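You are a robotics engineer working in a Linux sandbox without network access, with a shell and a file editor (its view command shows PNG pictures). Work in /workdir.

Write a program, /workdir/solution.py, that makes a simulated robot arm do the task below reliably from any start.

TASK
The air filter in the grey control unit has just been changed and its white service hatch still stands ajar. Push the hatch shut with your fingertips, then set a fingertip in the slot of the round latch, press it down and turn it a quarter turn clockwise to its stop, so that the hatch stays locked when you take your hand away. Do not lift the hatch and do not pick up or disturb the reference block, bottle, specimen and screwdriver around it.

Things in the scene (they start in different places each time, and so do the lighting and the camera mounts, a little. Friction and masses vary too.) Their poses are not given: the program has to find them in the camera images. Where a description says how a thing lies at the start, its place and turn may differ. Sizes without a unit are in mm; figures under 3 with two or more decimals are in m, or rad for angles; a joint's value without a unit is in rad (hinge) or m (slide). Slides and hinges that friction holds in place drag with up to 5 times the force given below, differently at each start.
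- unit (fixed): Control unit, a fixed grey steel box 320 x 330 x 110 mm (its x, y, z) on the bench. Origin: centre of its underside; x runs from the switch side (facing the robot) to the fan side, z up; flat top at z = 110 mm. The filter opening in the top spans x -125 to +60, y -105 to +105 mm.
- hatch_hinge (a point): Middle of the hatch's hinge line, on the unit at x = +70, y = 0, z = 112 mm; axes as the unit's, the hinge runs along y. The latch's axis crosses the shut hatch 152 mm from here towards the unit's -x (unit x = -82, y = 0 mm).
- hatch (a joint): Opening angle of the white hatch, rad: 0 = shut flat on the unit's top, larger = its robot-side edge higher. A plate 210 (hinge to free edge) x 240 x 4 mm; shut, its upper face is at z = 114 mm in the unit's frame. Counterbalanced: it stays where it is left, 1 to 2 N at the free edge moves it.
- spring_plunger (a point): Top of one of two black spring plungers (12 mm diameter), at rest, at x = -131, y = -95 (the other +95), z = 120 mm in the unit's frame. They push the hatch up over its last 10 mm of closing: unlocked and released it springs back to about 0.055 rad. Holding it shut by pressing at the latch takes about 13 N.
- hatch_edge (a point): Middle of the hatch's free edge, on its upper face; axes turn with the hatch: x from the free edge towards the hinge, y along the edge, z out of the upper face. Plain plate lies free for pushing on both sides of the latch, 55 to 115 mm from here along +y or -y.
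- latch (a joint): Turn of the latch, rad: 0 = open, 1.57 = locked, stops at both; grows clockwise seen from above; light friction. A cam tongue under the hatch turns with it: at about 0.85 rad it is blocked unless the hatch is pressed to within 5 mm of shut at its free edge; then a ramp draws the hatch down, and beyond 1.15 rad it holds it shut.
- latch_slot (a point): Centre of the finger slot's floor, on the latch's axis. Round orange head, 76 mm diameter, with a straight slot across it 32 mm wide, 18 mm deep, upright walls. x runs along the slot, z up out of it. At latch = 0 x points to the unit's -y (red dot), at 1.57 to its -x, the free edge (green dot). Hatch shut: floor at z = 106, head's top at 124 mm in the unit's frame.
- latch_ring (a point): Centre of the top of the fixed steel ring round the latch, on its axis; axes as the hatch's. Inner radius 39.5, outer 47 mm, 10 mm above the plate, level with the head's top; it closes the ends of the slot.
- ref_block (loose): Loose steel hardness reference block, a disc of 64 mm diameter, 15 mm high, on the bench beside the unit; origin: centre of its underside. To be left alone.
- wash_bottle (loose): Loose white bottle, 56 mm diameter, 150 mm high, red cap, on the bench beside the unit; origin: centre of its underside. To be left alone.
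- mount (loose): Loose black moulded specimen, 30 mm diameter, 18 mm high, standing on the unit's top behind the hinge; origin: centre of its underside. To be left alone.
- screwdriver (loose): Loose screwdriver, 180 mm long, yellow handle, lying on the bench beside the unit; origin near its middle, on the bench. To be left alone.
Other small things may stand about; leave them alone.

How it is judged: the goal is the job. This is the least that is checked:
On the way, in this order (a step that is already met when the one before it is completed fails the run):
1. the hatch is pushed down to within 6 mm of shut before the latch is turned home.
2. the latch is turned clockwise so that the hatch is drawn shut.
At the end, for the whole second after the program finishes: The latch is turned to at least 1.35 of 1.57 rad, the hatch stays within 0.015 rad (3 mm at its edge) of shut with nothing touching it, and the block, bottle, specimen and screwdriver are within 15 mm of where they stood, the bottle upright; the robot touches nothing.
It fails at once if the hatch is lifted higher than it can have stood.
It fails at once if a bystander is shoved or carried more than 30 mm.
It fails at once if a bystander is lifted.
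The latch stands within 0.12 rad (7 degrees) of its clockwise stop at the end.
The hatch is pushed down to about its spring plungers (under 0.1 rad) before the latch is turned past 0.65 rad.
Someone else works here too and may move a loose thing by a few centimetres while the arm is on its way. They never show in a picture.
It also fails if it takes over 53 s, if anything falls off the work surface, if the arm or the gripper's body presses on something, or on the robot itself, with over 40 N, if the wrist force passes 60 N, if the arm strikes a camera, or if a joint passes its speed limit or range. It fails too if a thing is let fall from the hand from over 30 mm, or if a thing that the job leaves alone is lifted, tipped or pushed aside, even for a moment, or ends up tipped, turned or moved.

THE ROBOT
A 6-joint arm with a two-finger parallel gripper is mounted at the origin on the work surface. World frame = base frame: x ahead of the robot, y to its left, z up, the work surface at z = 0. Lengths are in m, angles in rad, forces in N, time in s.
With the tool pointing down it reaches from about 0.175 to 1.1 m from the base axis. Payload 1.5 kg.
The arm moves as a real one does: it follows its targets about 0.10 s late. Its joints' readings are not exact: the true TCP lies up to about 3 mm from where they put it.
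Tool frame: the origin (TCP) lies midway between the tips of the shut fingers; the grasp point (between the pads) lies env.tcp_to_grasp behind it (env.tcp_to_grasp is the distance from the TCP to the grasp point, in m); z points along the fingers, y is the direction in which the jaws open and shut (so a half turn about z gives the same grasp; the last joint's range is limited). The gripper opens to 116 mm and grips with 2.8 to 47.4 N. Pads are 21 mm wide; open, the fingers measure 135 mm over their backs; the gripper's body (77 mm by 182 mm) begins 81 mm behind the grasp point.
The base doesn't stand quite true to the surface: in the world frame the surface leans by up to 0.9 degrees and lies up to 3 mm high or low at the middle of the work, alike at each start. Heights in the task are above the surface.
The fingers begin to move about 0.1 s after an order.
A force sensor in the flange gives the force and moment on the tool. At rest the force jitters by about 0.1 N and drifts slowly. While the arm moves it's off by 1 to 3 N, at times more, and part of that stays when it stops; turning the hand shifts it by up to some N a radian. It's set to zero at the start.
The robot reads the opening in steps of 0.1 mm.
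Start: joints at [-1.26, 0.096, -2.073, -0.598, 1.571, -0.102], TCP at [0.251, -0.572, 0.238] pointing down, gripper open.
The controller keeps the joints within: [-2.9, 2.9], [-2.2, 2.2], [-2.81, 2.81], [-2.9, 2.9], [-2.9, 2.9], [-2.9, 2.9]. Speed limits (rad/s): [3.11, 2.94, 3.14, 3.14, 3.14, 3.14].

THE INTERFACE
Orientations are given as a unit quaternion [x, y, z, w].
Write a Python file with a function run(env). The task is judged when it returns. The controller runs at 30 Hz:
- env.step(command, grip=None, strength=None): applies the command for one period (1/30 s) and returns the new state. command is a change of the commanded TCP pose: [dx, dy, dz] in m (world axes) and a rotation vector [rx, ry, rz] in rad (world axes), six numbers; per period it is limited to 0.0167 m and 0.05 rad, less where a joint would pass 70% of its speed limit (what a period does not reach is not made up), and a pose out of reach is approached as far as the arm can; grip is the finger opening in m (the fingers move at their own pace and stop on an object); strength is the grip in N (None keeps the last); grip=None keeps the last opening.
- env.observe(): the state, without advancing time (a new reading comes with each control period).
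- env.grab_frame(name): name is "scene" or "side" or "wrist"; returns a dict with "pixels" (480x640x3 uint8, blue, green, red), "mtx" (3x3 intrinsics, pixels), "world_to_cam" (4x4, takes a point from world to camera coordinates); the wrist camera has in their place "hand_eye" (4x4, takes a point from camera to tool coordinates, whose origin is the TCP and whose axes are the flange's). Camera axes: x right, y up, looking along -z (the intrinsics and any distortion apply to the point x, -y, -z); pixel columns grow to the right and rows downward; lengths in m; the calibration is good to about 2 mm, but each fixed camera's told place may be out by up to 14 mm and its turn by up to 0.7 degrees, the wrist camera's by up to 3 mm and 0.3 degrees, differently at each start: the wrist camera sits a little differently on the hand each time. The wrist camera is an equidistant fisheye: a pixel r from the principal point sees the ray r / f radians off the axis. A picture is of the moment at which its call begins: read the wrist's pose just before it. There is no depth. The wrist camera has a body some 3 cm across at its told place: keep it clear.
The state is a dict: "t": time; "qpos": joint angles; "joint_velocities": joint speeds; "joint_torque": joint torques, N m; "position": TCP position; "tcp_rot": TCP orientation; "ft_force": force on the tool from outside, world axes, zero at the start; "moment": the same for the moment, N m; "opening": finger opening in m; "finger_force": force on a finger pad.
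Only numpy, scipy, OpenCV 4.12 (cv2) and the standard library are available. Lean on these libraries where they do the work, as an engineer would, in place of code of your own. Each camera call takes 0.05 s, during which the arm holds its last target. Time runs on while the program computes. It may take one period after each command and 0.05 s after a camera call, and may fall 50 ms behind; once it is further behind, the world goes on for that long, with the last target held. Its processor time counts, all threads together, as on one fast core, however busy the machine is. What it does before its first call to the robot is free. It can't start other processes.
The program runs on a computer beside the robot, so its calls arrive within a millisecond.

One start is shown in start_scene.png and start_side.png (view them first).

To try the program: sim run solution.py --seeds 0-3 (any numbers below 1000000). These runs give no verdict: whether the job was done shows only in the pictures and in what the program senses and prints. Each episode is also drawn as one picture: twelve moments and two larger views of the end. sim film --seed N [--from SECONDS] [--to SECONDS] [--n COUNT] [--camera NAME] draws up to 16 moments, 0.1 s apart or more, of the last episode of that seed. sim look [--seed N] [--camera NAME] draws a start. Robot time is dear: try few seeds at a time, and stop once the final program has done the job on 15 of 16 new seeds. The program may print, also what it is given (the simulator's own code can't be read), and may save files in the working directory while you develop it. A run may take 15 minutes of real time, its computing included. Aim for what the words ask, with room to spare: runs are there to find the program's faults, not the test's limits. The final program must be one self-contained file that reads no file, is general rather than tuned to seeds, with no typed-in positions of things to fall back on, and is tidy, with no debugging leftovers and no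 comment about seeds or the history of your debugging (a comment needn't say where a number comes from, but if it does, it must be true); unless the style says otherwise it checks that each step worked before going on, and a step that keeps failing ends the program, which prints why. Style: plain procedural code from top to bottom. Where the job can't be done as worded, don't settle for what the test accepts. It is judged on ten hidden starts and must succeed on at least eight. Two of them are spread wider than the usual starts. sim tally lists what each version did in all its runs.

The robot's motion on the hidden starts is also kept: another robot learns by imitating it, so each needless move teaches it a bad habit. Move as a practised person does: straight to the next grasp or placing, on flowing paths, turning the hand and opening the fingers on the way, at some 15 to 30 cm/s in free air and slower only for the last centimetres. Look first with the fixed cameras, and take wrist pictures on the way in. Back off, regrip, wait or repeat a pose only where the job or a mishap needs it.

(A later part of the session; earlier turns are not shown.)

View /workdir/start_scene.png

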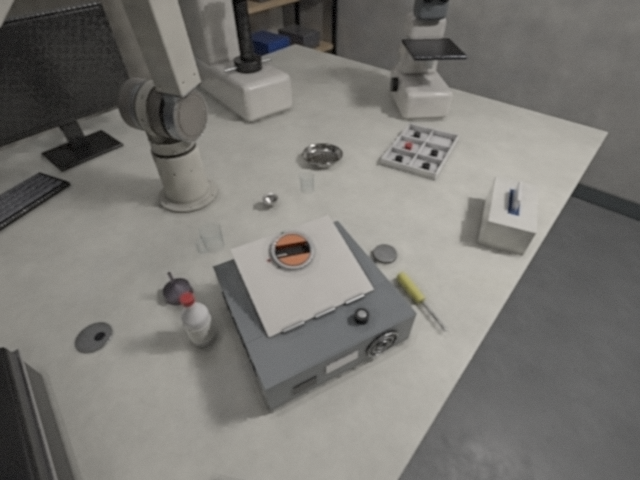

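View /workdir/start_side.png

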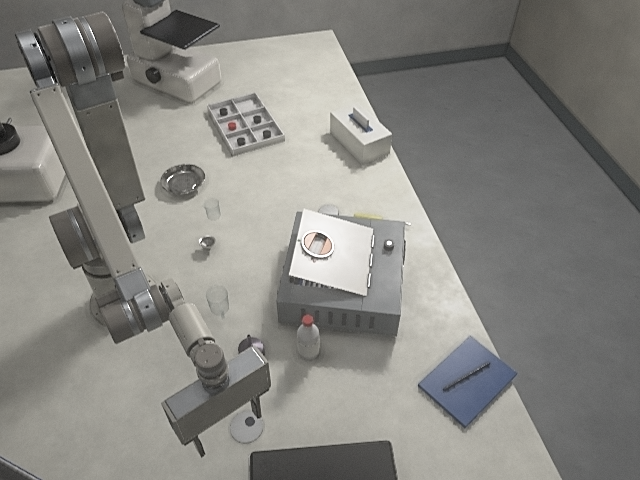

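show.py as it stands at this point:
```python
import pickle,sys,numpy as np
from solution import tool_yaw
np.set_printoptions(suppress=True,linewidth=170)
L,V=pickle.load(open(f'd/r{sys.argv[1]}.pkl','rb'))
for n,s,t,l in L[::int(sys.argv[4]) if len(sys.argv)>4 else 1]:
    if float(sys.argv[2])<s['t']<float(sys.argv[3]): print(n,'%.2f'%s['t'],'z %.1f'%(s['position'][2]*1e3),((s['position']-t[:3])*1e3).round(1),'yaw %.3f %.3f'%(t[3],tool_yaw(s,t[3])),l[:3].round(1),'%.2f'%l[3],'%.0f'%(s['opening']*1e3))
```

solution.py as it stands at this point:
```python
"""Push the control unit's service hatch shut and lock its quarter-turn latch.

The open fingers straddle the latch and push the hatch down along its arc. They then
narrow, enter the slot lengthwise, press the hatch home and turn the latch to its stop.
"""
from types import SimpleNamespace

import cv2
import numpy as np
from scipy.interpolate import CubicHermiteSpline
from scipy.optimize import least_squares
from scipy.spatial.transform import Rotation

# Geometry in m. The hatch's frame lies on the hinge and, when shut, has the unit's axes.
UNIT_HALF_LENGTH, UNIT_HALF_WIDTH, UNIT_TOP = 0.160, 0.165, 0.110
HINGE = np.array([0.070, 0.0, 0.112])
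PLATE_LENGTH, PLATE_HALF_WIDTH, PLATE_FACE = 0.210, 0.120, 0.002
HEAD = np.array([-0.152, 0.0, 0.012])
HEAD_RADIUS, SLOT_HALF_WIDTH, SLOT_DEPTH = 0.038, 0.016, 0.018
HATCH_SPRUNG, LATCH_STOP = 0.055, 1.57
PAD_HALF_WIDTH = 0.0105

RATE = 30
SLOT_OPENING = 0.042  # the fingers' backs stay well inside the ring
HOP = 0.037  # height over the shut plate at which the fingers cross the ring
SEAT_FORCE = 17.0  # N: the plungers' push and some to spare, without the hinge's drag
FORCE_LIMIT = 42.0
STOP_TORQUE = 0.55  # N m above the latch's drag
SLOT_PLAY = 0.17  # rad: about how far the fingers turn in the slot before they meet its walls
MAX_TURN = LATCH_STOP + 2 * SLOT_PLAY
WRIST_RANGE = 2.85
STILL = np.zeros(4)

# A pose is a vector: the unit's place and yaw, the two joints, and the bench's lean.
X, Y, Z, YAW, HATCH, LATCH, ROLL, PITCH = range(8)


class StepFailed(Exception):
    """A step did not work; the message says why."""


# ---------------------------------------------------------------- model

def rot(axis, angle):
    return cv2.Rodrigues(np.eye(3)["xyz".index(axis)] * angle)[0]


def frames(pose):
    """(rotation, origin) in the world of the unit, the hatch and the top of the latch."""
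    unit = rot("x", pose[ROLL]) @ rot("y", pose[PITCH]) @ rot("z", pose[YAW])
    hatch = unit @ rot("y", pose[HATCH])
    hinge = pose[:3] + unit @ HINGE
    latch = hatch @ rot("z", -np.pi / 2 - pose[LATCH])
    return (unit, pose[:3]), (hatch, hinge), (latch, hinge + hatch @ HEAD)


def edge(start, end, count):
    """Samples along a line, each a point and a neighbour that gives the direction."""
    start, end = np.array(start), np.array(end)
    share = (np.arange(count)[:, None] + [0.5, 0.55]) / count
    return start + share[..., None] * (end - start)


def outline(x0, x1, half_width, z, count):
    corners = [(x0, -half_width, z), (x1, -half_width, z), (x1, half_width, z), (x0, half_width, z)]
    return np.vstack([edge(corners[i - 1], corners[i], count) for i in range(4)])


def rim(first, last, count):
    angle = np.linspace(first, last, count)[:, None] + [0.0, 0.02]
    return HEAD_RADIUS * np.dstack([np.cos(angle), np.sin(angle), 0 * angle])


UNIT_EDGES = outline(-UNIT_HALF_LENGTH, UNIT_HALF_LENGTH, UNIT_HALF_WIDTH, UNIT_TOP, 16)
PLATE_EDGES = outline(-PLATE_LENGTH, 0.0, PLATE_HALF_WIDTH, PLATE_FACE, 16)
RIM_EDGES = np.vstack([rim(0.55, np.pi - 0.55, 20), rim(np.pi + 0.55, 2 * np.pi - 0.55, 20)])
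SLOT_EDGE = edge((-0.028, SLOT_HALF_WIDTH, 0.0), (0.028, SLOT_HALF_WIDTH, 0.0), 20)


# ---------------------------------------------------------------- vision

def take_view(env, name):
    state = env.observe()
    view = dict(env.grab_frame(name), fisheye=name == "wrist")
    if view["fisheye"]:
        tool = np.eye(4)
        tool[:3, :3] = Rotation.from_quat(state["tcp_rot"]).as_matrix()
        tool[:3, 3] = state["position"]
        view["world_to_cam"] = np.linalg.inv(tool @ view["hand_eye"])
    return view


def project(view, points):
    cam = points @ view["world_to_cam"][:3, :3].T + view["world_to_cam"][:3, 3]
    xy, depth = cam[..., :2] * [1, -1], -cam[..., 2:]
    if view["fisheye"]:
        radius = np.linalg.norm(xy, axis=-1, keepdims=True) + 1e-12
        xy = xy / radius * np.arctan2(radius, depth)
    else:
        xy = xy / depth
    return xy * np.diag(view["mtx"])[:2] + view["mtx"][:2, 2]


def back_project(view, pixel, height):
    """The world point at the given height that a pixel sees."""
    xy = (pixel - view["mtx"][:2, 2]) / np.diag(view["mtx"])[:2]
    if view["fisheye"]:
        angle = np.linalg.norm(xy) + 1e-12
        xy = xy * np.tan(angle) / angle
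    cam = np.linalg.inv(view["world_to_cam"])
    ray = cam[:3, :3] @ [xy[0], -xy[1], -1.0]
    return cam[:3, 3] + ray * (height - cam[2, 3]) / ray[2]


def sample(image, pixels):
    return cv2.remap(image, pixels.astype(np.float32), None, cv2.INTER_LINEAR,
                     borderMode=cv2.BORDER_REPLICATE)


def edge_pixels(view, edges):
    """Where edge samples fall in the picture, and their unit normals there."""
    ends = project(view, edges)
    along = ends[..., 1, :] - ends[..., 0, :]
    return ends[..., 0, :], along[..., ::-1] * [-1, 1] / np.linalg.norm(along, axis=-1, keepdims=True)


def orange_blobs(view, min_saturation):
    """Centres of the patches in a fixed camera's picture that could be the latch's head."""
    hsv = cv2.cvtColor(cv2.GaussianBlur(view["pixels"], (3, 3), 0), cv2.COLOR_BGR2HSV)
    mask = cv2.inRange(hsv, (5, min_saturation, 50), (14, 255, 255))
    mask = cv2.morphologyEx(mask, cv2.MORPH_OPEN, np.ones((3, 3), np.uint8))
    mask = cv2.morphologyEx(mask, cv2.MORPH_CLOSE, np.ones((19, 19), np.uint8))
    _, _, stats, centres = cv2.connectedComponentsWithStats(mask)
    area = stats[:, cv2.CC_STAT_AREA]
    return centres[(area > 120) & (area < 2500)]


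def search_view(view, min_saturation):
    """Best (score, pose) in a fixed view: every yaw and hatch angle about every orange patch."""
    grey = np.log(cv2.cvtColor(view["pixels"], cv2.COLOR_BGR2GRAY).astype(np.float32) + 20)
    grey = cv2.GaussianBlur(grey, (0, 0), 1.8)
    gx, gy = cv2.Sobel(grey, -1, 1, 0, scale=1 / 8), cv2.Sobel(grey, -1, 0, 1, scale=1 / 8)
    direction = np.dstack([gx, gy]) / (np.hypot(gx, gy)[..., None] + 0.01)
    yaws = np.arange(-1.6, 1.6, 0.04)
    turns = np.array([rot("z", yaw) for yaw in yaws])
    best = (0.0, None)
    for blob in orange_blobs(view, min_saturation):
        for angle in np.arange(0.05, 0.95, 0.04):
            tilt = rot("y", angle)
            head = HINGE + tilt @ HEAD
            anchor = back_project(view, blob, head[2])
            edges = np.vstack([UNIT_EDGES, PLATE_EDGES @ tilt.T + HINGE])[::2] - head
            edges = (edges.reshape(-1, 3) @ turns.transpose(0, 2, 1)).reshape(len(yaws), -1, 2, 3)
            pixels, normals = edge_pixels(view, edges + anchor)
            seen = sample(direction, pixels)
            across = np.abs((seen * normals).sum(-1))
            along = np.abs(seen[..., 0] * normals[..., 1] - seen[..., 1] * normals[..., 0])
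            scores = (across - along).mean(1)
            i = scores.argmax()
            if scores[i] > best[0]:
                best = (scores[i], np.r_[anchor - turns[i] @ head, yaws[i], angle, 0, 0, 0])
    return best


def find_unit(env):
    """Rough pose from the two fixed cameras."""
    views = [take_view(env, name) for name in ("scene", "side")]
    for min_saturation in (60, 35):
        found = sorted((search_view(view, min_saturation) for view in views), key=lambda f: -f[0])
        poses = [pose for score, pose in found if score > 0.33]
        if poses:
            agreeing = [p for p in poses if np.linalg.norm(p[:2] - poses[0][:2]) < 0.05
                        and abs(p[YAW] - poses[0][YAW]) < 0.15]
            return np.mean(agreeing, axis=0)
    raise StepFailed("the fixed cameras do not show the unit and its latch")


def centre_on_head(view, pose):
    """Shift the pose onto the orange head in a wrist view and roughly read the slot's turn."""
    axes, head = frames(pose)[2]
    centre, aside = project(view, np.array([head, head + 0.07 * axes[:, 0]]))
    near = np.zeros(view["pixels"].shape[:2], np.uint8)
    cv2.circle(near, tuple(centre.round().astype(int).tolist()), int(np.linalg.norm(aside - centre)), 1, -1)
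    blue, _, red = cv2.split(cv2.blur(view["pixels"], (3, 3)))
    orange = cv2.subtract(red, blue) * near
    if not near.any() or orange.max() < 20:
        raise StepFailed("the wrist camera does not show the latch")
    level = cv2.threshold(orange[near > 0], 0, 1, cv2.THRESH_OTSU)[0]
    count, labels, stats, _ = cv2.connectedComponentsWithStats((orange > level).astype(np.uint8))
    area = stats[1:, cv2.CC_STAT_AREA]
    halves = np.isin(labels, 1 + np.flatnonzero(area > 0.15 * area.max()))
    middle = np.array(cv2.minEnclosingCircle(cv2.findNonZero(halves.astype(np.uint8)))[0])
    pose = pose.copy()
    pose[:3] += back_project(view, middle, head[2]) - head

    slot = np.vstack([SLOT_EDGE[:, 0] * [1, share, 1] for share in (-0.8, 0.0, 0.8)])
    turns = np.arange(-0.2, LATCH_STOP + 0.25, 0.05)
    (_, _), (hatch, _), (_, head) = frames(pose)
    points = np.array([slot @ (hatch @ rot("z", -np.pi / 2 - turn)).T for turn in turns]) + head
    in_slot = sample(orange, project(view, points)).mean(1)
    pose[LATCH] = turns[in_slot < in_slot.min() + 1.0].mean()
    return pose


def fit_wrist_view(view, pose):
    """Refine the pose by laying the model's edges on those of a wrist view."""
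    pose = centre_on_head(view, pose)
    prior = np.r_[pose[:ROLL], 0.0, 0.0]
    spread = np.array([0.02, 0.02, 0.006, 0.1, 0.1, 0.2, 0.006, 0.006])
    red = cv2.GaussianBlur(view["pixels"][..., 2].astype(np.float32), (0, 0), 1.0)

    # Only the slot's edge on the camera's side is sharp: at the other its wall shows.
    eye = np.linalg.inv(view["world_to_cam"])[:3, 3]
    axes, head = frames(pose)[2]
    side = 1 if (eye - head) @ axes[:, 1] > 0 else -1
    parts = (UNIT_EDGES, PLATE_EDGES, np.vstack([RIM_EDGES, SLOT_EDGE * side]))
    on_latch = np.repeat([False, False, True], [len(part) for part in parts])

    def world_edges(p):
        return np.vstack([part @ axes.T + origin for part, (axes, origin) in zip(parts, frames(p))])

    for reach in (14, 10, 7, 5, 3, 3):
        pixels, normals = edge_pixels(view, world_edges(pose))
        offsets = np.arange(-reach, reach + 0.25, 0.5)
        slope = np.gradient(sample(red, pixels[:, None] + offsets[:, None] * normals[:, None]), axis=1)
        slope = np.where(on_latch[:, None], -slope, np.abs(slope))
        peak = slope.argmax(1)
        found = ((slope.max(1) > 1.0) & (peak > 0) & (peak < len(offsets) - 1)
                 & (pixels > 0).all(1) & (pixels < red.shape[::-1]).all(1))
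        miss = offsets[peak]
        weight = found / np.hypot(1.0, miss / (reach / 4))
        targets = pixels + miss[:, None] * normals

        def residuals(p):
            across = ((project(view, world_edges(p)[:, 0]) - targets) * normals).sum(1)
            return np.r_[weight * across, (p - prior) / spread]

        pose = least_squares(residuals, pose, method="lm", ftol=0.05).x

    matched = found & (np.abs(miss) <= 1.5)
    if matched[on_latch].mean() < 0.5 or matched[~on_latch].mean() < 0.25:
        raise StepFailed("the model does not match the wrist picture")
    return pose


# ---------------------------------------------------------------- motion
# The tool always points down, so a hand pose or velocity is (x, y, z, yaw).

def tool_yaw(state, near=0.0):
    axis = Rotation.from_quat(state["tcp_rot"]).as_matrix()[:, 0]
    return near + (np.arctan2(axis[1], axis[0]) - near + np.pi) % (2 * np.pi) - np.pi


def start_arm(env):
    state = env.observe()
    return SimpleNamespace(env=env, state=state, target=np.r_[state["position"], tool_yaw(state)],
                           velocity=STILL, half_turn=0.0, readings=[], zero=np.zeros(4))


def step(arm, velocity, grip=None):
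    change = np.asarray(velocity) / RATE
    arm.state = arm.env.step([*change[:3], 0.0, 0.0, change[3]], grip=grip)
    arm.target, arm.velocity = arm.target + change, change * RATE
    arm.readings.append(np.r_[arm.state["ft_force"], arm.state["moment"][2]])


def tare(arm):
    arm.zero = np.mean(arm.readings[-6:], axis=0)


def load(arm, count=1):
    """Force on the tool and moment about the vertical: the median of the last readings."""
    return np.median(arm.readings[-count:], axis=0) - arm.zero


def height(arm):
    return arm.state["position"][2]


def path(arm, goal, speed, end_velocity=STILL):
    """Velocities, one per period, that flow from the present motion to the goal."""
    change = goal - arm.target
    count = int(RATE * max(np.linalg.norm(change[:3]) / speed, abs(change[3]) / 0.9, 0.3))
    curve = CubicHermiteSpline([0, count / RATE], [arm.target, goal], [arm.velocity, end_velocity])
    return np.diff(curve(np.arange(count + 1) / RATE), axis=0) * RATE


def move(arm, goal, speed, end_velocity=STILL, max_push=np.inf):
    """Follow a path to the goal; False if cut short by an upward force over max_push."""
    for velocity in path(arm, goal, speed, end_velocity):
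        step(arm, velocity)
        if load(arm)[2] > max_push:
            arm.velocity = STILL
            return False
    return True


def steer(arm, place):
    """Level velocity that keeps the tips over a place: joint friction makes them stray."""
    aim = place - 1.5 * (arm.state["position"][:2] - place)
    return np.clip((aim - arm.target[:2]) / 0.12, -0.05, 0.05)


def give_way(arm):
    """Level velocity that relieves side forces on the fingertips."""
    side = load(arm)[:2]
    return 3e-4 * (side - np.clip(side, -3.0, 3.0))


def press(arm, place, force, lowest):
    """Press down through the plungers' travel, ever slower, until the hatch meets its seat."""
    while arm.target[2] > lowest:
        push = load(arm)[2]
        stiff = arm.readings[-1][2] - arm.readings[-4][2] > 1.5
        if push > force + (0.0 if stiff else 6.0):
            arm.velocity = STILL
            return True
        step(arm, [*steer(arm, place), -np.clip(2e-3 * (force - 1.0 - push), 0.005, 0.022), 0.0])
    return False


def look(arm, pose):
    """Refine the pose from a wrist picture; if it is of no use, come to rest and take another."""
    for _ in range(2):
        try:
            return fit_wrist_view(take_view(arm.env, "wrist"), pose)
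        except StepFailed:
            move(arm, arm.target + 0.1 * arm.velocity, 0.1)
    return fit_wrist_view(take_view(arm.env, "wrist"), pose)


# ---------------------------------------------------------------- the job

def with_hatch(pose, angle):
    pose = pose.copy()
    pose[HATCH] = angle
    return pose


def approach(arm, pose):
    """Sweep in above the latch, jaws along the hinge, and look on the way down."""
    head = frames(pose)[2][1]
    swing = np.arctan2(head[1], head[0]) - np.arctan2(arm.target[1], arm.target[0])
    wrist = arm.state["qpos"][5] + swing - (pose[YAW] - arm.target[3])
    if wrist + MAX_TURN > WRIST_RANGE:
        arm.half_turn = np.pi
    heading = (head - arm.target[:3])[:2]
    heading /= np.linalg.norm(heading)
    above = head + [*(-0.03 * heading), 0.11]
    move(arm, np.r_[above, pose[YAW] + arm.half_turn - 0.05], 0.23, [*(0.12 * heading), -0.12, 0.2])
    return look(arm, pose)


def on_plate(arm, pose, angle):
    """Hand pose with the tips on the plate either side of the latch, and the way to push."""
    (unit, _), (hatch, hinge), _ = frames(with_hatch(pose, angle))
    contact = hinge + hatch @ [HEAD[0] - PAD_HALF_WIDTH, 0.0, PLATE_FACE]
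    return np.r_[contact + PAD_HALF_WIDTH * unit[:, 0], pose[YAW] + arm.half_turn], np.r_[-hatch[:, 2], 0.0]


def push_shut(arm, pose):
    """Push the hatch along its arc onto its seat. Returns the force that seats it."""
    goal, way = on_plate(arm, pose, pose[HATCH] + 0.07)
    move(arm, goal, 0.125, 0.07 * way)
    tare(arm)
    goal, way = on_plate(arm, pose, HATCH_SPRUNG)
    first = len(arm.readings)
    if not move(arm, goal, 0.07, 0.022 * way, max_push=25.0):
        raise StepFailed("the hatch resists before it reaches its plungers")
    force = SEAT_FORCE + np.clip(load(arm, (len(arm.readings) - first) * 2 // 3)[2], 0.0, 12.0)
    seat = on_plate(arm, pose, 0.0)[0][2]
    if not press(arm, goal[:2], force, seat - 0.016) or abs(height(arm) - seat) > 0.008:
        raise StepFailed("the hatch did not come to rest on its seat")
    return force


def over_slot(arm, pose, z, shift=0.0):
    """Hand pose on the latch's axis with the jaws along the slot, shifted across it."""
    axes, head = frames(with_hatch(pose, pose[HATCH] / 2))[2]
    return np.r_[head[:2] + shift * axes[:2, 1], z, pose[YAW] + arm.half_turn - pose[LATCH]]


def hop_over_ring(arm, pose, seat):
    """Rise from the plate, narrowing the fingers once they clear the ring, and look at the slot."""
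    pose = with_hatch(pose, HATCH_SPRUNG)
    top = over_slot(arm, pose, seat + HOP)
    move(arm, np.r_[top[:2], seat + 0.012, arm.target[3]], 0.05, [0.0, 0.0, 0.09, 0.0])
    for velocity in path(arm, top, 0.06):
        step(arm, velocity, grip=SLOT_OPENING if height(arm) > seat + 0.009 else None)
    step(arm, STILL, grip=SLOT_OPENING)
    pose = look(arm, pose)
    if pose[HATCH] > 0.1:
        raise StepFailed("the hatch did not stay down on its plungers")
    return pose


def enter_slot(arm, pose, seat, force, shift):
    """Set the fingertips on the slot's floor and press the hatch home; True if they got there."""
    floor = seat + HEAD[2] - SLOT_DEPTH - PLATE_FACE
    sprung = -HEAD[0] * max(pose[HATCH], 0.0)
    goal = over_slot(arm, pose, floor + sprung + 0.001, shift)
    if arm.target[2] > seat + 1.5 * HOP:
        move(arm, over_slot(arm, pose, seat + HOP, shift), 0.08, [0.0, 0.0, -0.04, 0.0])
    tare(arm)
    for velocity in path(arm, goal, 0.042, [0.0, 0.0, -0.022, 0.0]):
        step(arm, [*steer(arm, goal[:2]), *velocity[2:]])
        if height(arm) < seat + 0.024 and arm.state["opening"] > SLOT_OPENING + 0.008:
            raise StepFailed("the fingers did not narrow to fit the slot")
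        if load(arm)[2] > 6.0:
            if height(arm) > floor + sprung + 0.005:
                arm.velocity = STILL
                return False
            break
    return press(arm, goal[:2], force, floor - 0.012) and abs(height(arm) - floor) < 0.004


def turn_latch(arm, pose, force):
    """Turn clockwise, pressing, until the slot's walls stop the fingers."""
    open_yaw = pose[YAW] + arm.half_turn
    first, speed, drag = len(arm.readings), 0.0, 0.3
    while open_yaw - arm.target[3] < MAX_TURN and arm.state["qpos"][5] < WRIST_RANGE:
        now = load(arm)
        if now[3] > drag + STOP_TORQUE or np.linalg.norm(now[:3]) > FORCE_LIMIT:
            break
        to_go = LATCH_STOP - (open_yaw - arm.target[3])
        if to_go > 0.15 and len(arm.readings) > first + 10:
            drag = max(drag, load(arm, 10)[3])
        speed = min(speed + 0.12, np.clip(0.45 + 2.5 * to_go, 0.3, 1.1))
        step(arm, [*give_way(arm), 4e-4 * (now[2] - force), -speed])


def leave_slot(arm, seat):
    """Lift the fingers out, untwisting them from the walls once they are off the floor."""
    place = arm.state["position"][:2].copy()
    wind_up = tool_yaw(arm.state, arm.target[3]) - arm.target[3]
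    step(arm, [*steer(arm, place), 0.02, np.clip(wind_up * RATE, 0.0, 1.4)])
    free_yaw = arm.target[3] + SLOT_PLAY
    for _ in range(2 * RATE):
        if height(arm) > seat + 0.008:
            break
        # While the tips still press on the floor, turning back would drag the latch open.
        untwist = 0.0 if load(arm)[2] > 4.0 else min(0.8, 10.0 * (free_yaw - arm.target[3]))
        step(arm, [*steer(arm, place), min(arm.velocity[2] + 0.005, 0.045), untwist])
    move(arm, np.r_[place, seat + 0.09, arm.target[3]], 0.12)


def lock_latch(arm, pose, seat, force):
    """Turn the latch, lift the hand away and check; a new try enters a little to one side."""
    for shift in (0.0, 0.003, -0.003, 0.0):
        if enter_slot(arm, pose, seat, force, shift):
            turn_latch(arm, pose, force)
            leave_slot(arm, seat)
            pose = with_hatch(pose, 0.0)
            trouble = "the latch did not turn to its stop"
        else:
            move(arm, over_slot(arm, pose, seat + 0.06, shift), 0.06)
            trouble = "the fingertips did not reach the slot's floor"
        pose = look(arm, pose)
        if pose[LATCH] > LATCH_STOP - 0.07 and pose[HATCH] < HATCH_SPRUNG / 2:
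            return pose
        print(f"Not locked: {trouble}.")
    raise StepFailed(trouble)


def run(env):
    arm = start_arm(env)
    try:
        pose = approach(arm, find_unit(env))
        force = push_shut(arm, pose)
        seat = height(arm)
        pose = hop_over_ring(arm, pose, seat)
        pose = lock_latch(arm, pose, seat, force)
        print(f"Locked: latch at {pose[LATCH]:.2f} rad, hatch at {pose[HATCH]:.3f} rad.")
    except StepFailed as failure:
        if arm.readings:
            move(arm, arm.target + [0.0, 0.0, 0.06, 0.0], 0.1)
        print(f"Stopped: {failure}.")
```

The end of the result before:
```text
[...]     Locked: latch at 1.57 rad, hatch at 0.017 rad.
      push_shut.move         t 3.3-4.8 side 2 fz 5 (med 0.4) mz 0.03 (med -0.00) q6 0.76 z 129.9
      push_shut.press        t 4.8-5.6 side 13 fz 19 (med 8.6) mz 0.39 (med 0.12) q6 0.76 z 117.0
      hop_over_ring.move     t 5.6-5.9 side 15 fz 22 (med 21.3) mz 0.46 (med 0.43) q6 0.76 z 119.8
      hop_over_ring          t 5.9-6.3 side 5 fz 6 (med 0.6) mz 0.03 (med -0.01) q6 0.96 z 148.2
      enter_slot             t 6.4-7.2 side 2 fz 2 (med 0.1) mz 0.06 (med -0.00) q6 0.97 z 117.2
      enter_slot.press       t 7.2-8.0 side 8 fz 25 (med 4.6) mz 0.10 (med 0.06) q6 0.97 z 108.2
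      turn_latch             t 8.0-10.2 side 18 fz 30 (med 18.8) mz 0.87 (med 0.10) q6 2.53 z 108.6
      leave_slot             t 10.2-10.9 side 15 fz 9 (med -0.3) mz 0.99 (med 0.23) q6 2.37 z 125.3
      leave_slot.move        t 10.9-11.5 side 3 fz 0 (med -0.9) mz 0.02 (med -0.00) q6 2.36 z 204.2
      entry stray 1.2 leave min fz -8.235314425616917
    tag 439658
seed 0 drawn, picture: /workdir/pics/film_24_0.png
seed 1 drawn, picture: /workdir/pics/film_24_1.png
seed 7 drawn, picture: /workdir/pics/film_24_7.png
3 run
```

```bash
cd /workdir; python3 show.py 442700 9.5 11.0; echo; python3 show.py 439658 7.2 8.3;echo; python3 show.py 439658 9.8 10.8
```

```text
turn_latch 9.52 z 107.0 [7.5 0.9 4. ] yaw -1.051 -1.010 [-7.9 -4.2 22. ] 0.54 42
turn_latch 9.55 z 107.0 [7.5 1.  4. ] yaw -1.061 -1.021 [-7.3 -3.2 21.5] 0.57 42
turn_latch 9.58 z 107.0 [7.5 1.1 3.9] yaw -1.071 -1.031 [-7. -3. 21.] 0.55 42
turn_latch 9.62 z 107.0 [7.5 1.2 3.9] yaw -1.081 -1.042 [-5.4 -3.1 20.6] 0.53 42
turn_latch 9.65 z 107.1 [7.4 1.3 3.9] yaw -1.091 -1.052 [-3.8 -3.6 19.2] 0.52 42
turn_latch 9.68 z 107.1 [7.4 1.3 3.9] yaw -1.101 -1.062 [-3.  -3.5 18.3] 0.52 42
turn_latch 9.72 z 107.2 [7.4 1.3 3.9] yaw -1.111 -1.072 [-2.6 -3.8 17.1] 0.42 42
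turn_latch 9.75 z 107.2 [7.4 1.2 4. ] yaw -1.121 -1.082 [-3.  -4.5 17.1] 0.39 42
turn_latch 9.78 z 107.2 [7.4 1.2 4. ] yaw -1.131 -1.092 [-3.3 -5.7 16.1] 0.39 42
turn_latch 9.82 z 107.2 [7.4 1.3 4. ] yaw -1.141 -1.102 [-2.9 -5.4 16.2] 0.40 42
turn_latch 9.85 z 107.2 [7.4 1.3 4. ] yaw -1.151 -1.112 [-3.3 -5.8 15.9] 0.38 42
turn_latch 9.88 z 107.2 [7.4 1.3 4. ] yaw -1.161 -1.122 [-3.1 -5.9 15.5] 0.39 42
turn_latch 9.92 z 107.2 [7.4 1.3 4.1] yaw -1.171 -1.132 [-3.3 -5.9 15.4] 0.39 42
turn_latch 9.95 z 107.2 [7.4 1.3 4.1] yaw -1.181 -1.142 [-3.  -6.4 15.1] 0.39 42
turn_latch 9.98 z 107.2 [7.4 1.4 4.1] yaw -1.191 -1.152 [-2.8 -6.2 15. ] 0.39 42
turn_latch 10.02 z 107.2 [7.4 1.4 4.2] yaw -1.201 -1.162 [-2.6 -6.2 15.1] 0.38 42
turn_latch 10.05 z 107.2 [7.4 1.4 4.2] yaw -1.211 -1.170 [-2.  -6.2 16.4] 0.80 42
turn_latch 10.08 z 107.2 [7.4 1.5 4.2] yaw -1.221 -1.179 [-1.9 -6.7 16.2] 1.22 42
leave_slot 10.12 z 107.2 [5.8 1.1 3.5] yaw -1.179 -1.187 [-2.8 -6.7 15.9] 1.59 42
leave_slot 10.15 z 107.2 [4.2 0.8 2.7] yaw -1.179 -1.187 [-2.7 -6.5 16.3] 1.63 42
leave_slot 10.18 z 107.2 [3.  0.6 1.7] yaw -1.179 -1.183 [ 0.6 -6.5 17.4] 1.13 42
leave_slot 10.22 z 107.2 [2.1 0.4 0.5] yaw -1.179 -1.179 [ 1.  -7.2 16.9] 0.88 42
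leave_slot 10.25 z 107.2 [ 1.5  0.3 -0.8] yaw -1.179 -1.177 [-1.3 -6.9 17.8] 0.75 42
leave_slot 10.28 z 107.2 [ 1.1  0.2 -2.3] yaw -1.179 -1.176 [-2.2 -6.9 16.5] 0.66 42
leave_slot 10.32 z 107.5 [ 0.8  0.2 -3.6] yaw -1.179 -1.175 [-1.3 -7.1 13.3] 0.61 42
leave_slot 10.35 z 108.0 [ 0.5  0.1 -4.6] yaw -1.179 -1.175 [ 2.2 -8.3  3.1] 0.65 42
leave_slot 10.38 z 108.5 [ 0.   0.1 -5.5] yaw -1.152 -1.174 [ 15.1 -10.  -16.7] 0.73 42
leave_slot 10.42 z 109.1 [-0.6  0.1 -6.5] yaw -1.126 -1.169 [ 14.7 -12.1 -17.1] 0.28 42
leave_slot 10.45 z 109.9 [-1.3  0.1 -7.2] yaw -1.099 -1.156 [ 8.6 -9.1 -7.9] 0.11 42
leave_slot 10.48 z 110.8 [-2.1  0.2 -7.7] yaw -1.072 -1.137 [ 4.4 -6.4 -3. ] 0.02 42
leave_slot 10.52 z 111.9 [-3.   0.4 -8.2] yaw -1.051 -1.115 [ 0.  -4.9 -0.6] -0.08 42
leave_slot 10.55 z 113.0 [-3.8  0.6 -8.5] yaw -1.037 -1.092 [-0.4 -5.  -1.1] -0.07 42
leave_slot 10.58 z 114.4 [-4.2  0.7 -8.7] yaw -1.028 -1.071 [ 0.1 -3.9 -0.8] -0.06 42
leave_slot 10.62 z 115.8 [-4.3  0.7 -8.7] yaw -1.021 -1.054 [ 0.5 -4.4 -0.8] -0.05 42
leave_slot 10.65 z 117.4 [-3.9  0.7 -8.7] yaw -1.017 -1.041 [-0.2 -4.2 -0.4] -0.07 42
leave_slot 10.68 z 118.9 [-3.4  0.5 -8.6] yaw -1.014 -1.031 [-0.6 -5.  -0.2] -0.06 42
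leave_slot 10.72 z 120.5 [-2.7  0.4 -8.5] yaw -1.013 -1.024 [-0.3 -4.8 -0. ] -0.05 42
leave_slot 10.75 z 122.2 [-2.1  0.3 -8.3] yaw -1.011 -1.019 [ 0.1 -4.3 -0.8] -0.06 42
leave_slot 10.78 z 124.1 [-1.5  0.2 -7.9] yaw -1.011 -1.016 [ 0.6 -3.3 -0.4] -0.05 42
leave_slot.move 10.82 z 126.2 [-1.   0.1 -7.8] yaw -1.010 -1.013 [-0.1 -3.3 -0.5] -0.06 42
leave_slot.move 10.85 z 128.4 [-0.6  0.1 -8.5] yaw -1.009 -1.011 [-0.3 -3.3 -0. ] -0.05 42
leave_slot.move 10.88 z 130.6 [-0.5  0.1 -9.9] yaw -1.009 -1.010 [ 0.8 -4.6 -0.8] -0.04 42
leave_slot.move 10.92 z 133.1 [ -0.7   0.1 -11.8] yaw -1.009 -1.009 [ 0.1 -3.7 -1. ] -0.04 42
leave_slot.move 10.95 z 136.1 [ -0.9   0.1 -13.7] yaw -1.008 -1.009 [-0.1 -3.6 -0.3] -0.07 42
leave_slot.move 10.98 z 139.8 [ -1.2   0.2 -15.3] yaw -1.008 -1.008 [ 0.  -4.4 -0.3] -0.06 42

enter_slot.press 7.22 z 116.4 [-3.5 -1.3 -0.5] yaw -0.907 -0.908 [-3.   0.1  4.5] 0.10 42
enter_slot.press 7.25 z 116.0 [-2.4 -1.2 -0.1] yaw -0.907 -0.908 [-3.4 -0.7  4.5] 0.09 42
enter_slot.press 7.28 z 115.8 [-1.2 -1.1  0.4] yaw -0.907 -0.908 [-3.1 -0.7  4.5] 0.08 42
enter_slot.press 7.32 z 115.7 [-0.  -1.   1.1] yaw -0.907 -0.908 [-3.2 -0.1  4.6] 0.07 42
enter_slot.press 7.35 z 115.8 [ 1.1 -1.   1.9] yaw -0.907 -0.908 [-1.1  0.   2.1] 0.06 42
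enter_slot.press 7.38 z 116.1 [ 2.3 -0.9  2.9] yaw -0.907 -0.908 [-1.7  0.2  2.4] 0.05 42
enter_slot.press 7.42 z 116.3 [ 3.5 -0.8  3.9] yaw -0.907 -0.908 [-1.9 -0.1  1.8] 0.03 42
enter_slot.press 7.45 z 116.6 [ 4.8 -0.7  4.9] yaw -0.907 -0.908 [-0.9 -0.3  1.3] 0.00 42
enter_slot.press 7.48 z 116.8 [ 6.  -0.7  5.8] yaw -0.907 -0.908 [-0.7 -0.1  1.2] -0.01 42
enter_slot.press 7.52 z 116.7 [ 6.8 -0.6  6.4] yaw -0.907 -0.908 [-1.6  0.   3.7] 0.02 42
enter_slot.press 7.55 z 116.4 [ 7.2 -0.6  6.9] yaw -0.907 -0.908 [ 2.  -0.6  3.3] 0.03 42
enter_slot.press 7.58 z 116.2 [ 7.4 -0.6  7.4] yaw -0.907 -0.908 [ 4.2 -0.   4.4] 0.03 42
enter_slot.press 7.62 z 115.7 [ 7.3 -0.6  7.6] yaw -0.907 -0.908 [5.  0.3 5.2] 0.03 42
enter_slot.press 7.65 z 114.9 [ 6.6 -0.7  7.6] yaw -0.907 -0.908 [6.5 0.3 5.4] 0.04 42
enter_slot.press 7.68 z 114.0 [ 5.7 -0.7  7.4] yaw -0.907 -0.908 [6.1 0.4 6.6] 0.07 42
enter_slot.press 7.72 z 113.3 [ 5.  -0.8  7.4] yaw -0.907 -0.908 [6.7 0.3 7.4] 0.05 42
enter_slot.press 7.75 z 112.6 [ 4.6 -0.8  7.4] yaw -0.907 -0.908 [4.5 0.3 8.1] 0.05 42
enter_slot.press 7.78 z 111.8 [ 4.4 -0.8  7.1] yaw -0.907 -0.908 [ 5.1 -0.2  9.1] 0.06 42
enter_slot.press 7.82 z 110.9 [ 4.2 -0.8  6.8] yaw -0.907 -0.908 [ 4.3  0.2 10.6] 0.07 42
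enter_slot.press 7.85 z 110.0 [ 4.1 -0.9  6.3] yaw -0.907 -0.908 [ 3.2 -0.9 11.5] 0.07 42
enter_slot.press 7.88 z 109.2 [ 4.1 -0.9  5.9] yaw -0.907 -0.908 [ 1.5 -1.5 13.5] 0.08 42
enter_slot.press 7.92 z 108.6 [ 4.1 -0.9  5.5] yaw -0.907 -0.908 [-1.6 -2.1 17.8] 0.07 42
enter_slot.press 7.95 z 108.2 [ 4.1 -0.9  5.3] yaw -0.907 -0.908 [-7.5 -2.7 24.6] 0.07 42
turn_latch 7.98 z 107.9 [ 4.2 -0.9  4.9] yaw -0.911 -0.908 [-10.1  -3.3  28.1] 0.08 42
turn_latch 8.02 z 107.8 [ 4.3 -0.9  4.7] yaw -0.919 -0.908 [-11.4  -2.9  29.4] 0.06 42
turn_latch 8.05 z 107.8 [ 4.4 -0.9  4.6] yaw -0.931 -0.909 [-11.3  -3.1  28.9] 0.12 42
turn_latch 8.08 z 107.8 [ 4.5 -0.9  4.4] yaw -0.947 -0.916 [-11.4  -3.   28.9] 0.11 42
turn_latch 8.12 z 107.8 [ 4.6 -0.9  4.3] yaw -0.967 -0.925 [-12.6  -3.4  28.6] 0.10 42
turn_latch 8.15 z 107.8 [ 4.6 -0.9  4.1] yaw -0.991 -0.938 [-12.4  -3.9  28.7] 0.11 42
turn_latch 8.18 z 107.8 [ 4.7 -0.9  4. ] yaw -1.019 -0.955 [-12.2  -4.6  28.6] 0.12 42
turn_latch 8.22 z 107.8 [ 4.8 -0.9  3.9] yaw -1.051 -0.976 [-11.8  -5.4  29.2] 0.10 42
turn_latch 8.25 z 107.8 [ 4.9 -0.9  3.7] yaw -1.087 -1.001 [-12.9  -6.1  29. ] 0.12 42
turn_latch 8.28 z 107.8 [ 5.  -0.9  3.5] yaw -1.124 -1.030 [-12.5  -7.1  29.8] 0.10 42

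turn_latch 9.82 z 108.4 [5.2 0.7 2.4] yaw -2.394 -2.360 [-3.6 -6.  17. ] 0.40 42
turn_latch 9.85 z 108.4 [5.2 0.7 2.4] yaw -2.404 -2.370 [-3.1 -6.  16.9] 0.40 42
turn_latch 9.88 z 108.4 [5.2 0.8 2.5] yaw -2.414 -2.380 [-3.1 -5.7 16.9] 0.39 42
turn_latch 9.92 z 108.4 [5.2 0.8 2.5] yaw -2.424 -2.390 [-3.3 -5.4 17.1] 0.39 42
turn_latch 9.95 z 108.4 [5.2 0.8 2.5] yaw -2.434 -2.400 [-3.4 -5.3 17.6] 0.38 42
turn_latch 9.98 z 108.4 [5.3 0.8 2.5] yaw -2.444 -2.410 [-3.6 -5.1 16.6] 0.39 42
turn_latch 10.02 z 108.4 [5.3 0.9 2.5] yaw -2.454 -2.420 [-3.6 -4.5 17.2] 0.42 42
turn_latch 10.05 z 108.4 [5.3 0.9 2.5] yaw -2.464 -2.430 [-3.5 -4.9 17.1] 0.40 42
turn_latch 10.08 z 108.4 [5.3 0.9 2.6] yaw -2.474 -2.439 [-1.8 -4.3 15.6] 0.52 42
turn_latch 10.12 z 108.5 [5.4 1.  2.7] yaw -2.484 -2.449 [ 1.8 -3.6 14.3] 0.64 42
turn_latch 10.15 z 108.6 [5.5 1.1 2.8] yaw -2.494 -2.458 [ 6.2 -3.4 12.4] 0.74 42
turn_latch 10.18 z 108.6 [5.6 1.2 2.9] yaw -2.504 -2.468 [10.5 -2.9 11. ] 0.87 42
leave_slot 10.22 z 108.7 [4.2 0.9 2.4] yaw -2.468 -2.477 [14.9 -1.7  9.4] 0.96 42
leave_slot 10.25 z 108.8 [3.1 0.7 1.6] yaw -2.468 -2.478 [14.8 -1.8  9.2] 0.99 42
leave_slot 10.28 z 108.8 [2.4 0.6 0.6] yaw -2.468 -2.475 [13.4 -1.7  9.1] 0.67 42
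leave_slot 10.32 z 108.8 [ 2.   0.5 -0.5] yaw -2.468 -2.471 [ 6.3 -2.3  8.9] 0.45 42
leave_slot 10.35 z 108.8 [ 1.6  0.4 -1.9] yaw -2.468 -2.469 [ 8.1 -2.4  9.3] 0.32 42
leave_slot 10.38 z 108.9 [ 1.3  0.4 -3.3] yaw -2.468 -2.467 [ 6.8 -2.8  9.1] 0.23 42
leave_slot 10.42 z 109.3 [ 1.1  0.4 -4.4] yaw -2.468 -2.467 [ 7.4 -1.9  8.3] 0.19 42
leave_slot 10.45 z 109.7 [ 0.6  0.4 -5.5] yaw -2.468 -2.466 [12.9 -0.  -4.2] 0.39 42
leave_slot 10.48 z 110.2 [-0.1  0.8 -6.4] yaw -2.441 -2.465 [13.6  1.5 -6.7] 0.41 42
leave_slot 10.52 z 110.9 [-1.1  1.1 -7.3] yaw -2.414 -2.459 [11.9  2.5 -8.2] 0.37 42
leave_slot 10.55 z 111.5 [-2.3  1.4 -8.2] yaw -2.388 -2.444 [10.1  2.1 -8. ] 0.32 42
leave_slot 10.58 z 112.2 [-3.7  1.6 -9. ] yaw -2.361 -2.425 [ 7.5  2.7 -7. ] 0.25 42
leave_slot 10.62 z 112.9 [-5.1  1.6 -9.8] yaw -2.340 -2.403 [ 3.7  0.6 -3.8] 0.13 42
leave_slot 10.65 z 113.8 [ -6.3   1.5 -10.3] yaw -2.326 -2.380 [-0.3 -2.3  0.1] 0.01 42
leave_slot 10.68 z 115.0 [ -7.    1.4 -10.7] yaw -2.317 -2.359 [-0.5 -2.4 -0.2] 0.01 42
leave_slot 10.72 z 116.5 [ -7.    1.4 -10.7] yaw -2.310 -2.341 [-0.9 -2.4 -0.9] -0.00 42
leave_slot 10.75 z 118.0 [ -6.4   1.5 -10.7] yaw -2.306 -2.328 [-0.5 -2.6 -0.8] 0.01 42
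leave_slot 10.78 z 119.6 [ -5.4   1.6 -10.6] yaw -2.303 -2.318 [-0.  -2.6 -0.3] -0.00 42
```

```bash
cd /workdir; python3 - <<'E'
s=open('solution.py').read()
def rep(a,b):
    global s
    assert s.count(a)==1,a; s=s.replace(a,b)
rep("def steer(arm, place):","def steer(arm, place, gain=1.0):")
rep("place - 1.5 * (","place - gain * (")
rep("[*steer(arm, place), -np.clip","[*steer(arm, place, gain=0.0), -np.clip")
rep("""        step(arm, [*give_way(arm), 4e-4 * (now[2] - force), -speed])""","""        wanted = force if to_go > 0.15 else 6.0  # by then the cam holds the hatch down
        step(arm, [*give_way(arm), 4e-4 * (now[2] - wanted), -speed])""")
rep("""        untwist = 0.0 if load(arm)[2] > 4.0 else min(0.8, 10.0 * (free_yaw - arm.target[3]))
        step(arm, [*steer(arm, place), min(arm.velocity[2] + 0.005, 0.045), untwist])
""","""        twist = free_yaw - arm.target[3]
        untwist = 0.0 if load(arm)[2] > 4.0 else min(0.9, 12.0 * twist)
        rise = 0.02 if twist > SLOT_PLAY / 2 else min(arm.velocity[2] + 0.005, 0.05)
        step(arm, [*steer(arm, place), rise, untwist])
""")
open('solution.py','w').write(s)
E
python3 mkdbg.py; sim run dbg.py --seeds 1,7,8 | grep -v drawn;  python3 show.py 439658 6.3 11.2 2
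```

```text
seed 1: ran (12.27 s)
  peaks (forces smoothed over 0.04 s; joint_speed as a share of its limit): {'wrist_N': 26.44, 'joint_speed': 0.35}
  printed:
    fit [ 0.566  0.026  0.004  0.607  0.294  0.17   0.004 -0.007] [505.3 -15.9 170.9] 1.0 0.73
    fit [ 0.567  0.026  0.003  0.607  0.051  0.168  0.005 -0.009] [498.7 -20.6 134.3] 1.0 0.7
    fit [ 0.569  0.028  0.004  0.607  0.002  1.566  0.002 -0.011] [500.2 -19.5 127.3] 0.95 0.77
    Locked: latch at 1.57 rad, hatch at 0.002 rad.
      push_shut.move         t 2.7-4.2 side 6 fz 4 (med 0.2) mz 0.11 (med 0.07) q6 -0.78 z 129.7
      push_shut.press        t 4.3-5.1 side 15 fz 19 (med 8.2) mz 0.05 (med -0.40) q6 -0.78 z 115.4
      hop_over_ring.move     t 5.1-5.4 side 17 fz 22 (med 19.9) mz 0.12 (med -0.57) q6 -0.78 z 118.2
      hop_over_ring          t 5.4-5.8 side 5 fz 5 (med -0.1) mz 0.19 (med -0.00) q6 -0.63 z 148.0
      enter_slot             t 5.9-6.7 side 2 fz 1 (med 0.0) mz 0.02 (med 0.01) q6 -0.61 z 118.5
      enter_slot.press       t 6.7-7.4 side 11 fz 17 (med 7.7) mz 0.02 (med -0.08) q6 -0.61 z 107.3
      turn_latch             t 7.5-9.7 side 15 fz 21 (med 17.2) mz 1.01 (med 0.14) q6 1.00 z 108.0
      leave_slot             t 9.8-10.3 side 15 fz 6 (med 0.1) mz 1.44 (med -0.06) q6 0.83 z 124.2
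      leave_slot.move        t 10.3-10.9 side 5 fz 1 (med -0.1) mz -0.04 (med -0.06) q6 0.83 z 202.7
      entry stray 1.5 leave min fz -1.5114022765976713
    tag 442700
seed 7: ran (12.73 s)
  peaks (forces smoothed over 0.04 s; joint_speed as a share of its limit): {'wrist_N': 28.71, 'joint_speed': 0.35}
  printed:
    fit [ 0.627  0.049  0.004 -0.695  0.271  0.218  0.004 -0.012] [568.4  95.7 167.6] 1.0 0.77
    fit [ 0.627  0.049  0.004 -0.694  0.05   0.216  0.005 -0.007] [563.3 100.8 135.7] 1.0 0.65
    fit [ 0.628  0.049  0.003 -0.696  0.013  1.548 -0.001 -0.009] [563.8 101.7 128.4] 0.95 0.7
    Locked: latch at 1.55 rad, hatch at 0.013 rad.
      push_shut.move         t 3.3-4.8 side 2 fz 5 (med 0.4) mz 0.03 (med -0.00) q6 0.76 z 129.9
      push_shut.press        t 4.8-5.5 side 17 fz 20 (med 8.8) mz 0.55 (med 0.18) q6 0.76 z 117.1
      hop_over_ring.move     t 5.5-5.8 side 19 fz 22 (med 21.6) mz 0.60 (med 0.57) q6 0.76 z 119.8
      hop_over_ring          t 5.8-6.2 side 4 fz 5 (med 0.2) mz 0.02 (med -0.01) q6 0.96 z 148.4
      enter_slot             t 6.3-7.1 side 2 fz 2 (med 0.3) mz 0.02 (med 0.00) q6 0.98 z 119.8
      enter_slot.press       t 7.2-7.9 side 12 fz 19 (med 7.9) mz 0.11 (med 0.06) q6 0.97 z 108.5
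      turn_latch             t 7.9-10.2 side 18 fz 26 (med 18.5) mz 1.27 (med 0.11) q6 2.55 z 109.6
      leave_slot             t 10.2-10.8 side 19 fz 6 (med -0.1) mz 1.68 (med 0.00) q6 2.38 z 125.9
      leave_slot.move        t 10.8-11.4 side 3 fz 0 (med -0.4) mz 0.02 (med -0.00) q6 2.38 z 204.8
      entry stray 1.1 leave min fz -2.965300742488667
    tag 439658
seed 8: ran (12.77 s)
  peaks (forces smoothed over 0.04 s; joint_speed as a share of its limit): {'wrist_N': 29.68, 'joint_speed': 0.36}
  printed:
    fit [ 0.584  0.144  0.004  0.245  0.262  0.134  0.006 -0.008] [511.5 124.7 166.1] 1.0 0.76
    fit [ 0.585  0.143  0.004  0.244  0.05   0.132  0.005 -0.01 ] [504.6 123.  135.2] 1.0 0.74
    fit [ 0.586  0.144  0.004  0.246  0.011  1.571  0.004 -0.013] [504.6 124.1 128.6] 0.95 0.75
    Locked: latch at 1.57 rad, hatch at 0.011 rad.
      push_shut.move         t 3.3-4.7 side 6 fz 5 (med 0.3) mz -0.00 (med -0.04) q6 -0.13 z 129.6
      push_shut.press        t 4.7-5.4 side 16 fz 20 (med 9.0) mz 0.94 (med 0.45) q6 -0.13 z 116.3
      hop_over_ring.move     t 5.5-5.7 side 17 fz 22 (med 21.2) mz 1.05 (med 1.04) q6 -0.13 z 118.9
      hop_over_ring          t 5.8-6.2 side 5 fz 4 (med -0.2) mz 0.03 (med -0.01) q6 -0.01 z 149.5
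      enter_slot             t 6.2-7.0 side 1 fz 1 (med 0.2) mz 0.03 (med -0.01) q6 0.00 z 119.3
      enter_slot.press       t 7.1-7.8 side 12 fz 20 (med 8.4) mz 0.11 (med -0.03) q6 0.00 z 108.1
      turn_latch             t 7.8-10.1 side 15 fz 27 (med 16.6) mz 1.17 (med 0.28) q6 1.65 z 108.9
      leave_slot             t 10.2-10.8 side 8 fz 8 (med 0.1) mz 1.64 (med 0.07) q6 1.48 z 126.1
      leave_slot.move        t 10.8-11.4 side 6 fz 1 (med -0.3) mz 0.07 (med 0.06) q6 1.48 z 203.9
      entry stray 1.2 leave min fz -3.6137005718982116
    tag 398394
3 run
enter_slot 6.35 z 150.1 [-5.4 -1.1 -3.4] yaw -0.914 -0.911 [ 0.  -0.5 -0. ] 0.01 80
enter_slot 6.42 z 151.6 [-4.5 -1.1 -0.4] yaw -0.913 -0.913 [-0.1 -0.6  0. ] -0.01 72
enter_slot 6.48 z 153.3 [-1.3 -0.7  3.7] yaw -0.913 -0.913 [ 0.1 -0.1  1.1] 0.00 63
enter_slot 6.55 z 152.3 [ 0.6 -0.2  5.8] yaw -0.913 -0.913 [0.4 0.  0.4] 0.01 54
enter_slot 6.62 z 151.0 [2.6 0.1 7.9] yaw -0.912 -0.913 [ 0.4 -0.6  1.6] 0.01 46
enter_slot 6.68 z 149.5 [ 5.4  0.4 10.3] yaw -0.912 -0.913 [1.1 0.5 0.7] 0.01 43
enter_slot 6.75 z 145.7 [ 5.9  0.5 10.5] yaw -0.911 -0.913 [ 0.1 -1.1  0.2] -0.02 42
enter_slot 6.82 z 140.4 [3.5 0.3 9.2] yaw -0.911 -0.912 [ 1.1 -0.5  0.8] -0.01 42
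enter_slot 6.88 z 134.8 [0.1 0.1 7.4] yaw -0.910 -0.911 [ 0.6 -0.6 -0.3] -0.00 42
enter_slot 6.95 z 129.9 [-1.9 -0.   6. ] yaw -0.910 -0.911 [-0.8 -0.7  0.2] 0.00 42
enter_slot 7.02 z 125.5 [-2.  -0.   4.6] yaw -0.910 -0.910 [ 0.  -0.   0.3] 0.02 42
enter_slot 7.08 z 121.4 [-1.9 -0.   2.8] yaw -0.910 -0.910 [ 0.3 -0.5  0.4] 0.01 42
enter_slot.press 7.15 z 118.5 [-1.2  0.   1.5] yaw -0.910 -0.909 [-0.4 -0.3  0.4] 0.01 42
enter_slot.press 7.22 z 117.1 [-0.3  0.1  1.6] yaw -0.910 -0.909 [-0.3  0.4  1.2] 0.01 42
enter_slot.press 7.28 z 116.7 [0.5 0.1 2.6] yaw -0.910 -0.909 [-2.5 -0.4  3.7] 0.06 42
enter_slot.press 7.35 z 116.4 [1.3 0.2 3.8] yaw -0.910 -0.909 [-2.5  0.   4. ] 0.06 42
enter_slot.press 7.42 z 115.6 [1.7 0.2 4.4] yaw -0.910 -0.909 [-4.4 -0.2  5.6] 0.07 42
enter_slot.press 7.48 z 114.2 [1.7 0.2 4.5] yaw -0.910 -0.909 [-3.4 -0.3  6.6] 0.04 42
enter_slot.press 7.55 z 112.8 [1.8 0.2 4.4] yaw -0.910 -0.909 [-4.6 -1.5  8.6] 0.06 42
enter_slot.press 7.62 z 111.5 [1.9 0.2 4.2] yaw -0.910 -0.909 [-5.4 -1.  10.4] 0.07 42
enter_slot.press 7.68 z 110.5 [1.9 0.2 4. ] yaw -0.910 -0.909 [-6.4 -1.9 12. ] 0.09 42
enter_slot.press 7.75 z 109.6 [2.  0.2 3.8] yaw -0.910 -0.909 [-7.5 -2.  12.9] 0.06 42
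enter_slot.press 7.82 z 108.9 [2.  0.2 3.6] yaw -0.910 -0.909 [-8.2 -1.8 14.4] 0.07 42
enter_slot.press 7.88 z 108.5 [2.1 0.1 3.6] yaw -0.910 -0.909 [-12.   -3.2  19.1] 0.09 42
turn_latch 7.95 z 108.4 [2.3 0.1 3.4] yaw -0.922 -0.909 [-14.2  -4.1  21.4] 0.12 42
turn_latch 8.02 z 108.3 [2.5 0.2 3.2] yaw -0.950 -0.916 [-13.4  -4.2  21.8] 0.11 42
turn_latch 8.08 z 108.3 [2.7 0.2 3.1] yaw -0.994 -0.939 [-13.   -4.2  21.7] 0.10 42
turn_latch 8.15 z 108.3 [2.9 0.2 3. ] yaw -1.054 -0.976 [-13.2  -4.9  21.7] 0.11 42
turn_latch 8.22 z 108.3 [3.1 0.2 2.9] yaw -1.126 -1.030 [-11.7  -5.9  22.3] 0.11 42
turn_latch 8.28 z 108.3 [3.2 0.2 2.8] yaw -1.200 -1.096 [-11.4  -6.3  23.1] 0.11 42
turn_latch 8.35 z 108.2 [3.4 0.2 2.6] yaw -1.273 -1.167 [-9.9 -6.  22.4] 0.11 42
turn_latch 8.42 z 108.2 [3.5 0.2 2.5] yaw -1.346 -1.239 [-11.7  -5.3  23.7] 0.09 42
turn_latch 8.48 z 108.2 [3.7 0.1 2.3] yaw -1.420 -1.312 [-10.8  -6.6  24. ] 0.09 42
turn_latch 8.55 z 108.2 [3.8 0.1 2.1] yaw -1.493 -1.386 [-10.6  -6.7  25.6] 0.10 42
turn_latch 8.62 z 108.1 [3.9 0.1 1.9] yaw -1.566 -1.459 [-10.9  -6.9  25.6] 0.10 42
turn_latch 8.68 z 108.1 [4.  0.1 1.6] yaw -1.640 -1.532 [-10.6  -7.5  25.1] 0.09 42
turn_latch 8.75 z 108.2 [4.1 0.2 1.5] yaw -1.713 -1.605 [-8.4 -7.5 22.5] 0.09 42
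turn_latch 8.82 z 108.4 [4.1 0.3 1.6] yaw -1.786 -1.678 [-5.8 -6.7 19.3] 0.10 42
turn_latch 8.88 z 108.5 [4.1 0.3 1.7] yaw -1.860 -1.752 [-3.5 -8.3 18.4] 0.09 42
turn_latch 8.95 z 108.5 [4.1 0.4 1.7] yaw -1.933 -1.825 [-3.9 -8.1 18.9] 0.09 42
turn_latch 9.02 z 108.4 [4.  0.4 1.7] yaw -2.006 -1.898 [-4.9 -7.9 19.6] 0.11 42
turn_latch 9.08 z 108.4 [4.  0.4 1.6] yaw -2.076 -1.971 [-5.2 -8.8 19.1] 0.11 42
turn_latch 9.15 z 108.4 [4.  0.5 1.6] yaw -2.135 -2.041 [-4.3 -9.6 18.8] 0.09 42
turn_latch 9.22 z 108.5 [4.  0.5 1.3] yaw -2.184 -2.103 [ -3.9 -11.   17.3] 0.10 42
turn_latch 9.28 z 108.5 [3.9 0.6 1.1] yaw -2.226 -2.156 [ -2.9 -11.1  15.3] 0.08 42
turn_latch 9.35 z 108.7 [3.8 0.8 1. ] yaw -2.261 -2.200 [ -1.7 -10.8  12.8] 0.08 42
turn_latch 9.42 z 108.8 [3.8 0.9 0.9] yaw -2.290 -2.238 [ -0.8 -10.8  10.9] 0.10 42
turn_latch 9.48 z 108.9 [3.8 1.  0.9] yaw -2.315 -2.270 [-0.6 -9.4 11. ] 0.10 42
turn_latch 9.55 z 108.9 [3.7 1.  0.8] yaw -2.335 -2.296 [-2.9 -7.3 11.5] 0.22 42
turn_latch 9.62 z 108.9 [3.5 1.1 0.6] yaw -2.355 -2.319 [-3.3 -6.8 12.4] 0.23 42
turn_latch 9.68 z 108.9 [3.3 1.1 0.5] yaw -2.375 -2.339 [-4.  -8.1 11.7] 0.22 42
turn_latch 9.75 z 108.9 [3.1 1.2 0.3] yaw -2.395 -2.360 [-4.4 -7.5 11. ] 0.23 42
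turn_latch 9.82 z 108.9 [3.  1.2 0.2] yaw -2.415 -2.380 [-4.  -7.5 10.7] 0.23 42
turn_latch 9.88 z 108.9 [2.8 1.3 0.1] yaw -2.435 -2.400 [-3.7 -6.9 10.3] 0.22 42
turn_latch 9.95 z 108.9 [ 2.6  1.3 -0. ] yaw -2.455 -2.419 [-4.2 -6.5 10.9] 0.24 42
turn_latch 10.02 z 109.1 [2.8 1.5 0.1] yaw -2.475 -2.438 [ 1.4 -4.6  9.4] 0.50 42
turn_latch 10.08 z 109.5 [3.  1.7 0.4] yaw -2.495 -2.458 [11.3 -3.   3.4] 0.59 42
turn_latch 10.15 z 109.6 [2.9 2.1 0.6] yaw -2.515 -2.477 [18.2 -0.5 -2.3] 0.84 42
leave_slot 10.22 z 109.6 [2.  1.5 0.1] yaw -2.485 -2.493 [19.1 -0.1 -3. ] 1.66 42
leave_slot 10.28 z 109.6 [ 1.1  0.8 -1.3] yaw -2.425 -2.483 [17.9  0.2 -2.3] 0.94 42
leave_slot 10.35 z 109.4 [ 0.2  0.4 -3. ] yaw -2.365 -2.442 [ 5.1 -0.9  5. ] -0.16 42
leave_slot 10.42 z 109.4 [-0.9  0.  -5.1] yaw -2.365 -2.394 [ 3.3 -3.6  4.9] -0.07 42
leave_slot 10.48 z 109.6 [-3.  -0.2 -7.8] yaw -2.345 -2.373 [ 2.1 -2.2  0.7] 0.03 42
leave_slot 10.55 z 110.9 [-5.2 -0.2 -9.8] yaw -2.326 -2.353 [ 1.  -1.7 -1.4] 0.04 42
leave_slot 10.62 z 113.9 [ -5.8  -0.2 -10.2] yaw -2.319 -2.334 [ 0.5 -2.6  0.1] 0.00 42
leave_slot 10.68 z 118.2 [-4.3 -0.1 -9.2] yaw -2.317 -2.323 [-0.4 -2.3  0.1] 0.02 42
leave_slot 10.75 z 123.3 [-1.6  0.1 -7.4] yaw -2.316 -2.318 [-0.4 -2.5 -0.5] 0.00 42
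leave_slot.move 10.82 z 128.3 [ 0.6  0.2 -6.2] yaw -2.316 -2.316 [-0.2 -1.5 -0.2] 0.00 42
leave_slot.move 10.88 z 132.8 [ 0.9  0.2 -8.6] yaw -2.315 -2.315 [ 0.1 -1.9 -0.1] -0.01 42
leave_slot.move 10.95 z 137.9 [ -0.3   0.1 -12.9] yaw -2.315 -2.314 [ 0.6 -2.2 -2.1] -0.01 42
leave_slot.move 11.02 z 145.6 [ -1.4   0.1 -16.2] yaw -2.315 -2.314 [ 1.1 -0.9 -1.6] -0.00 42
leave_slot.move 11.08 z 156.2 [ -1.7   0.  -17.3] yaw -2.315 -2.314 [ 0.5 -2.2 -1.8] -0.01 42
leave_slot.move 11.15 z 168.2 [ -1.4   0.  -16.6] yaw -2.315 -2.314 [-0.2 -2.4 -0.8] -0.00 42
```

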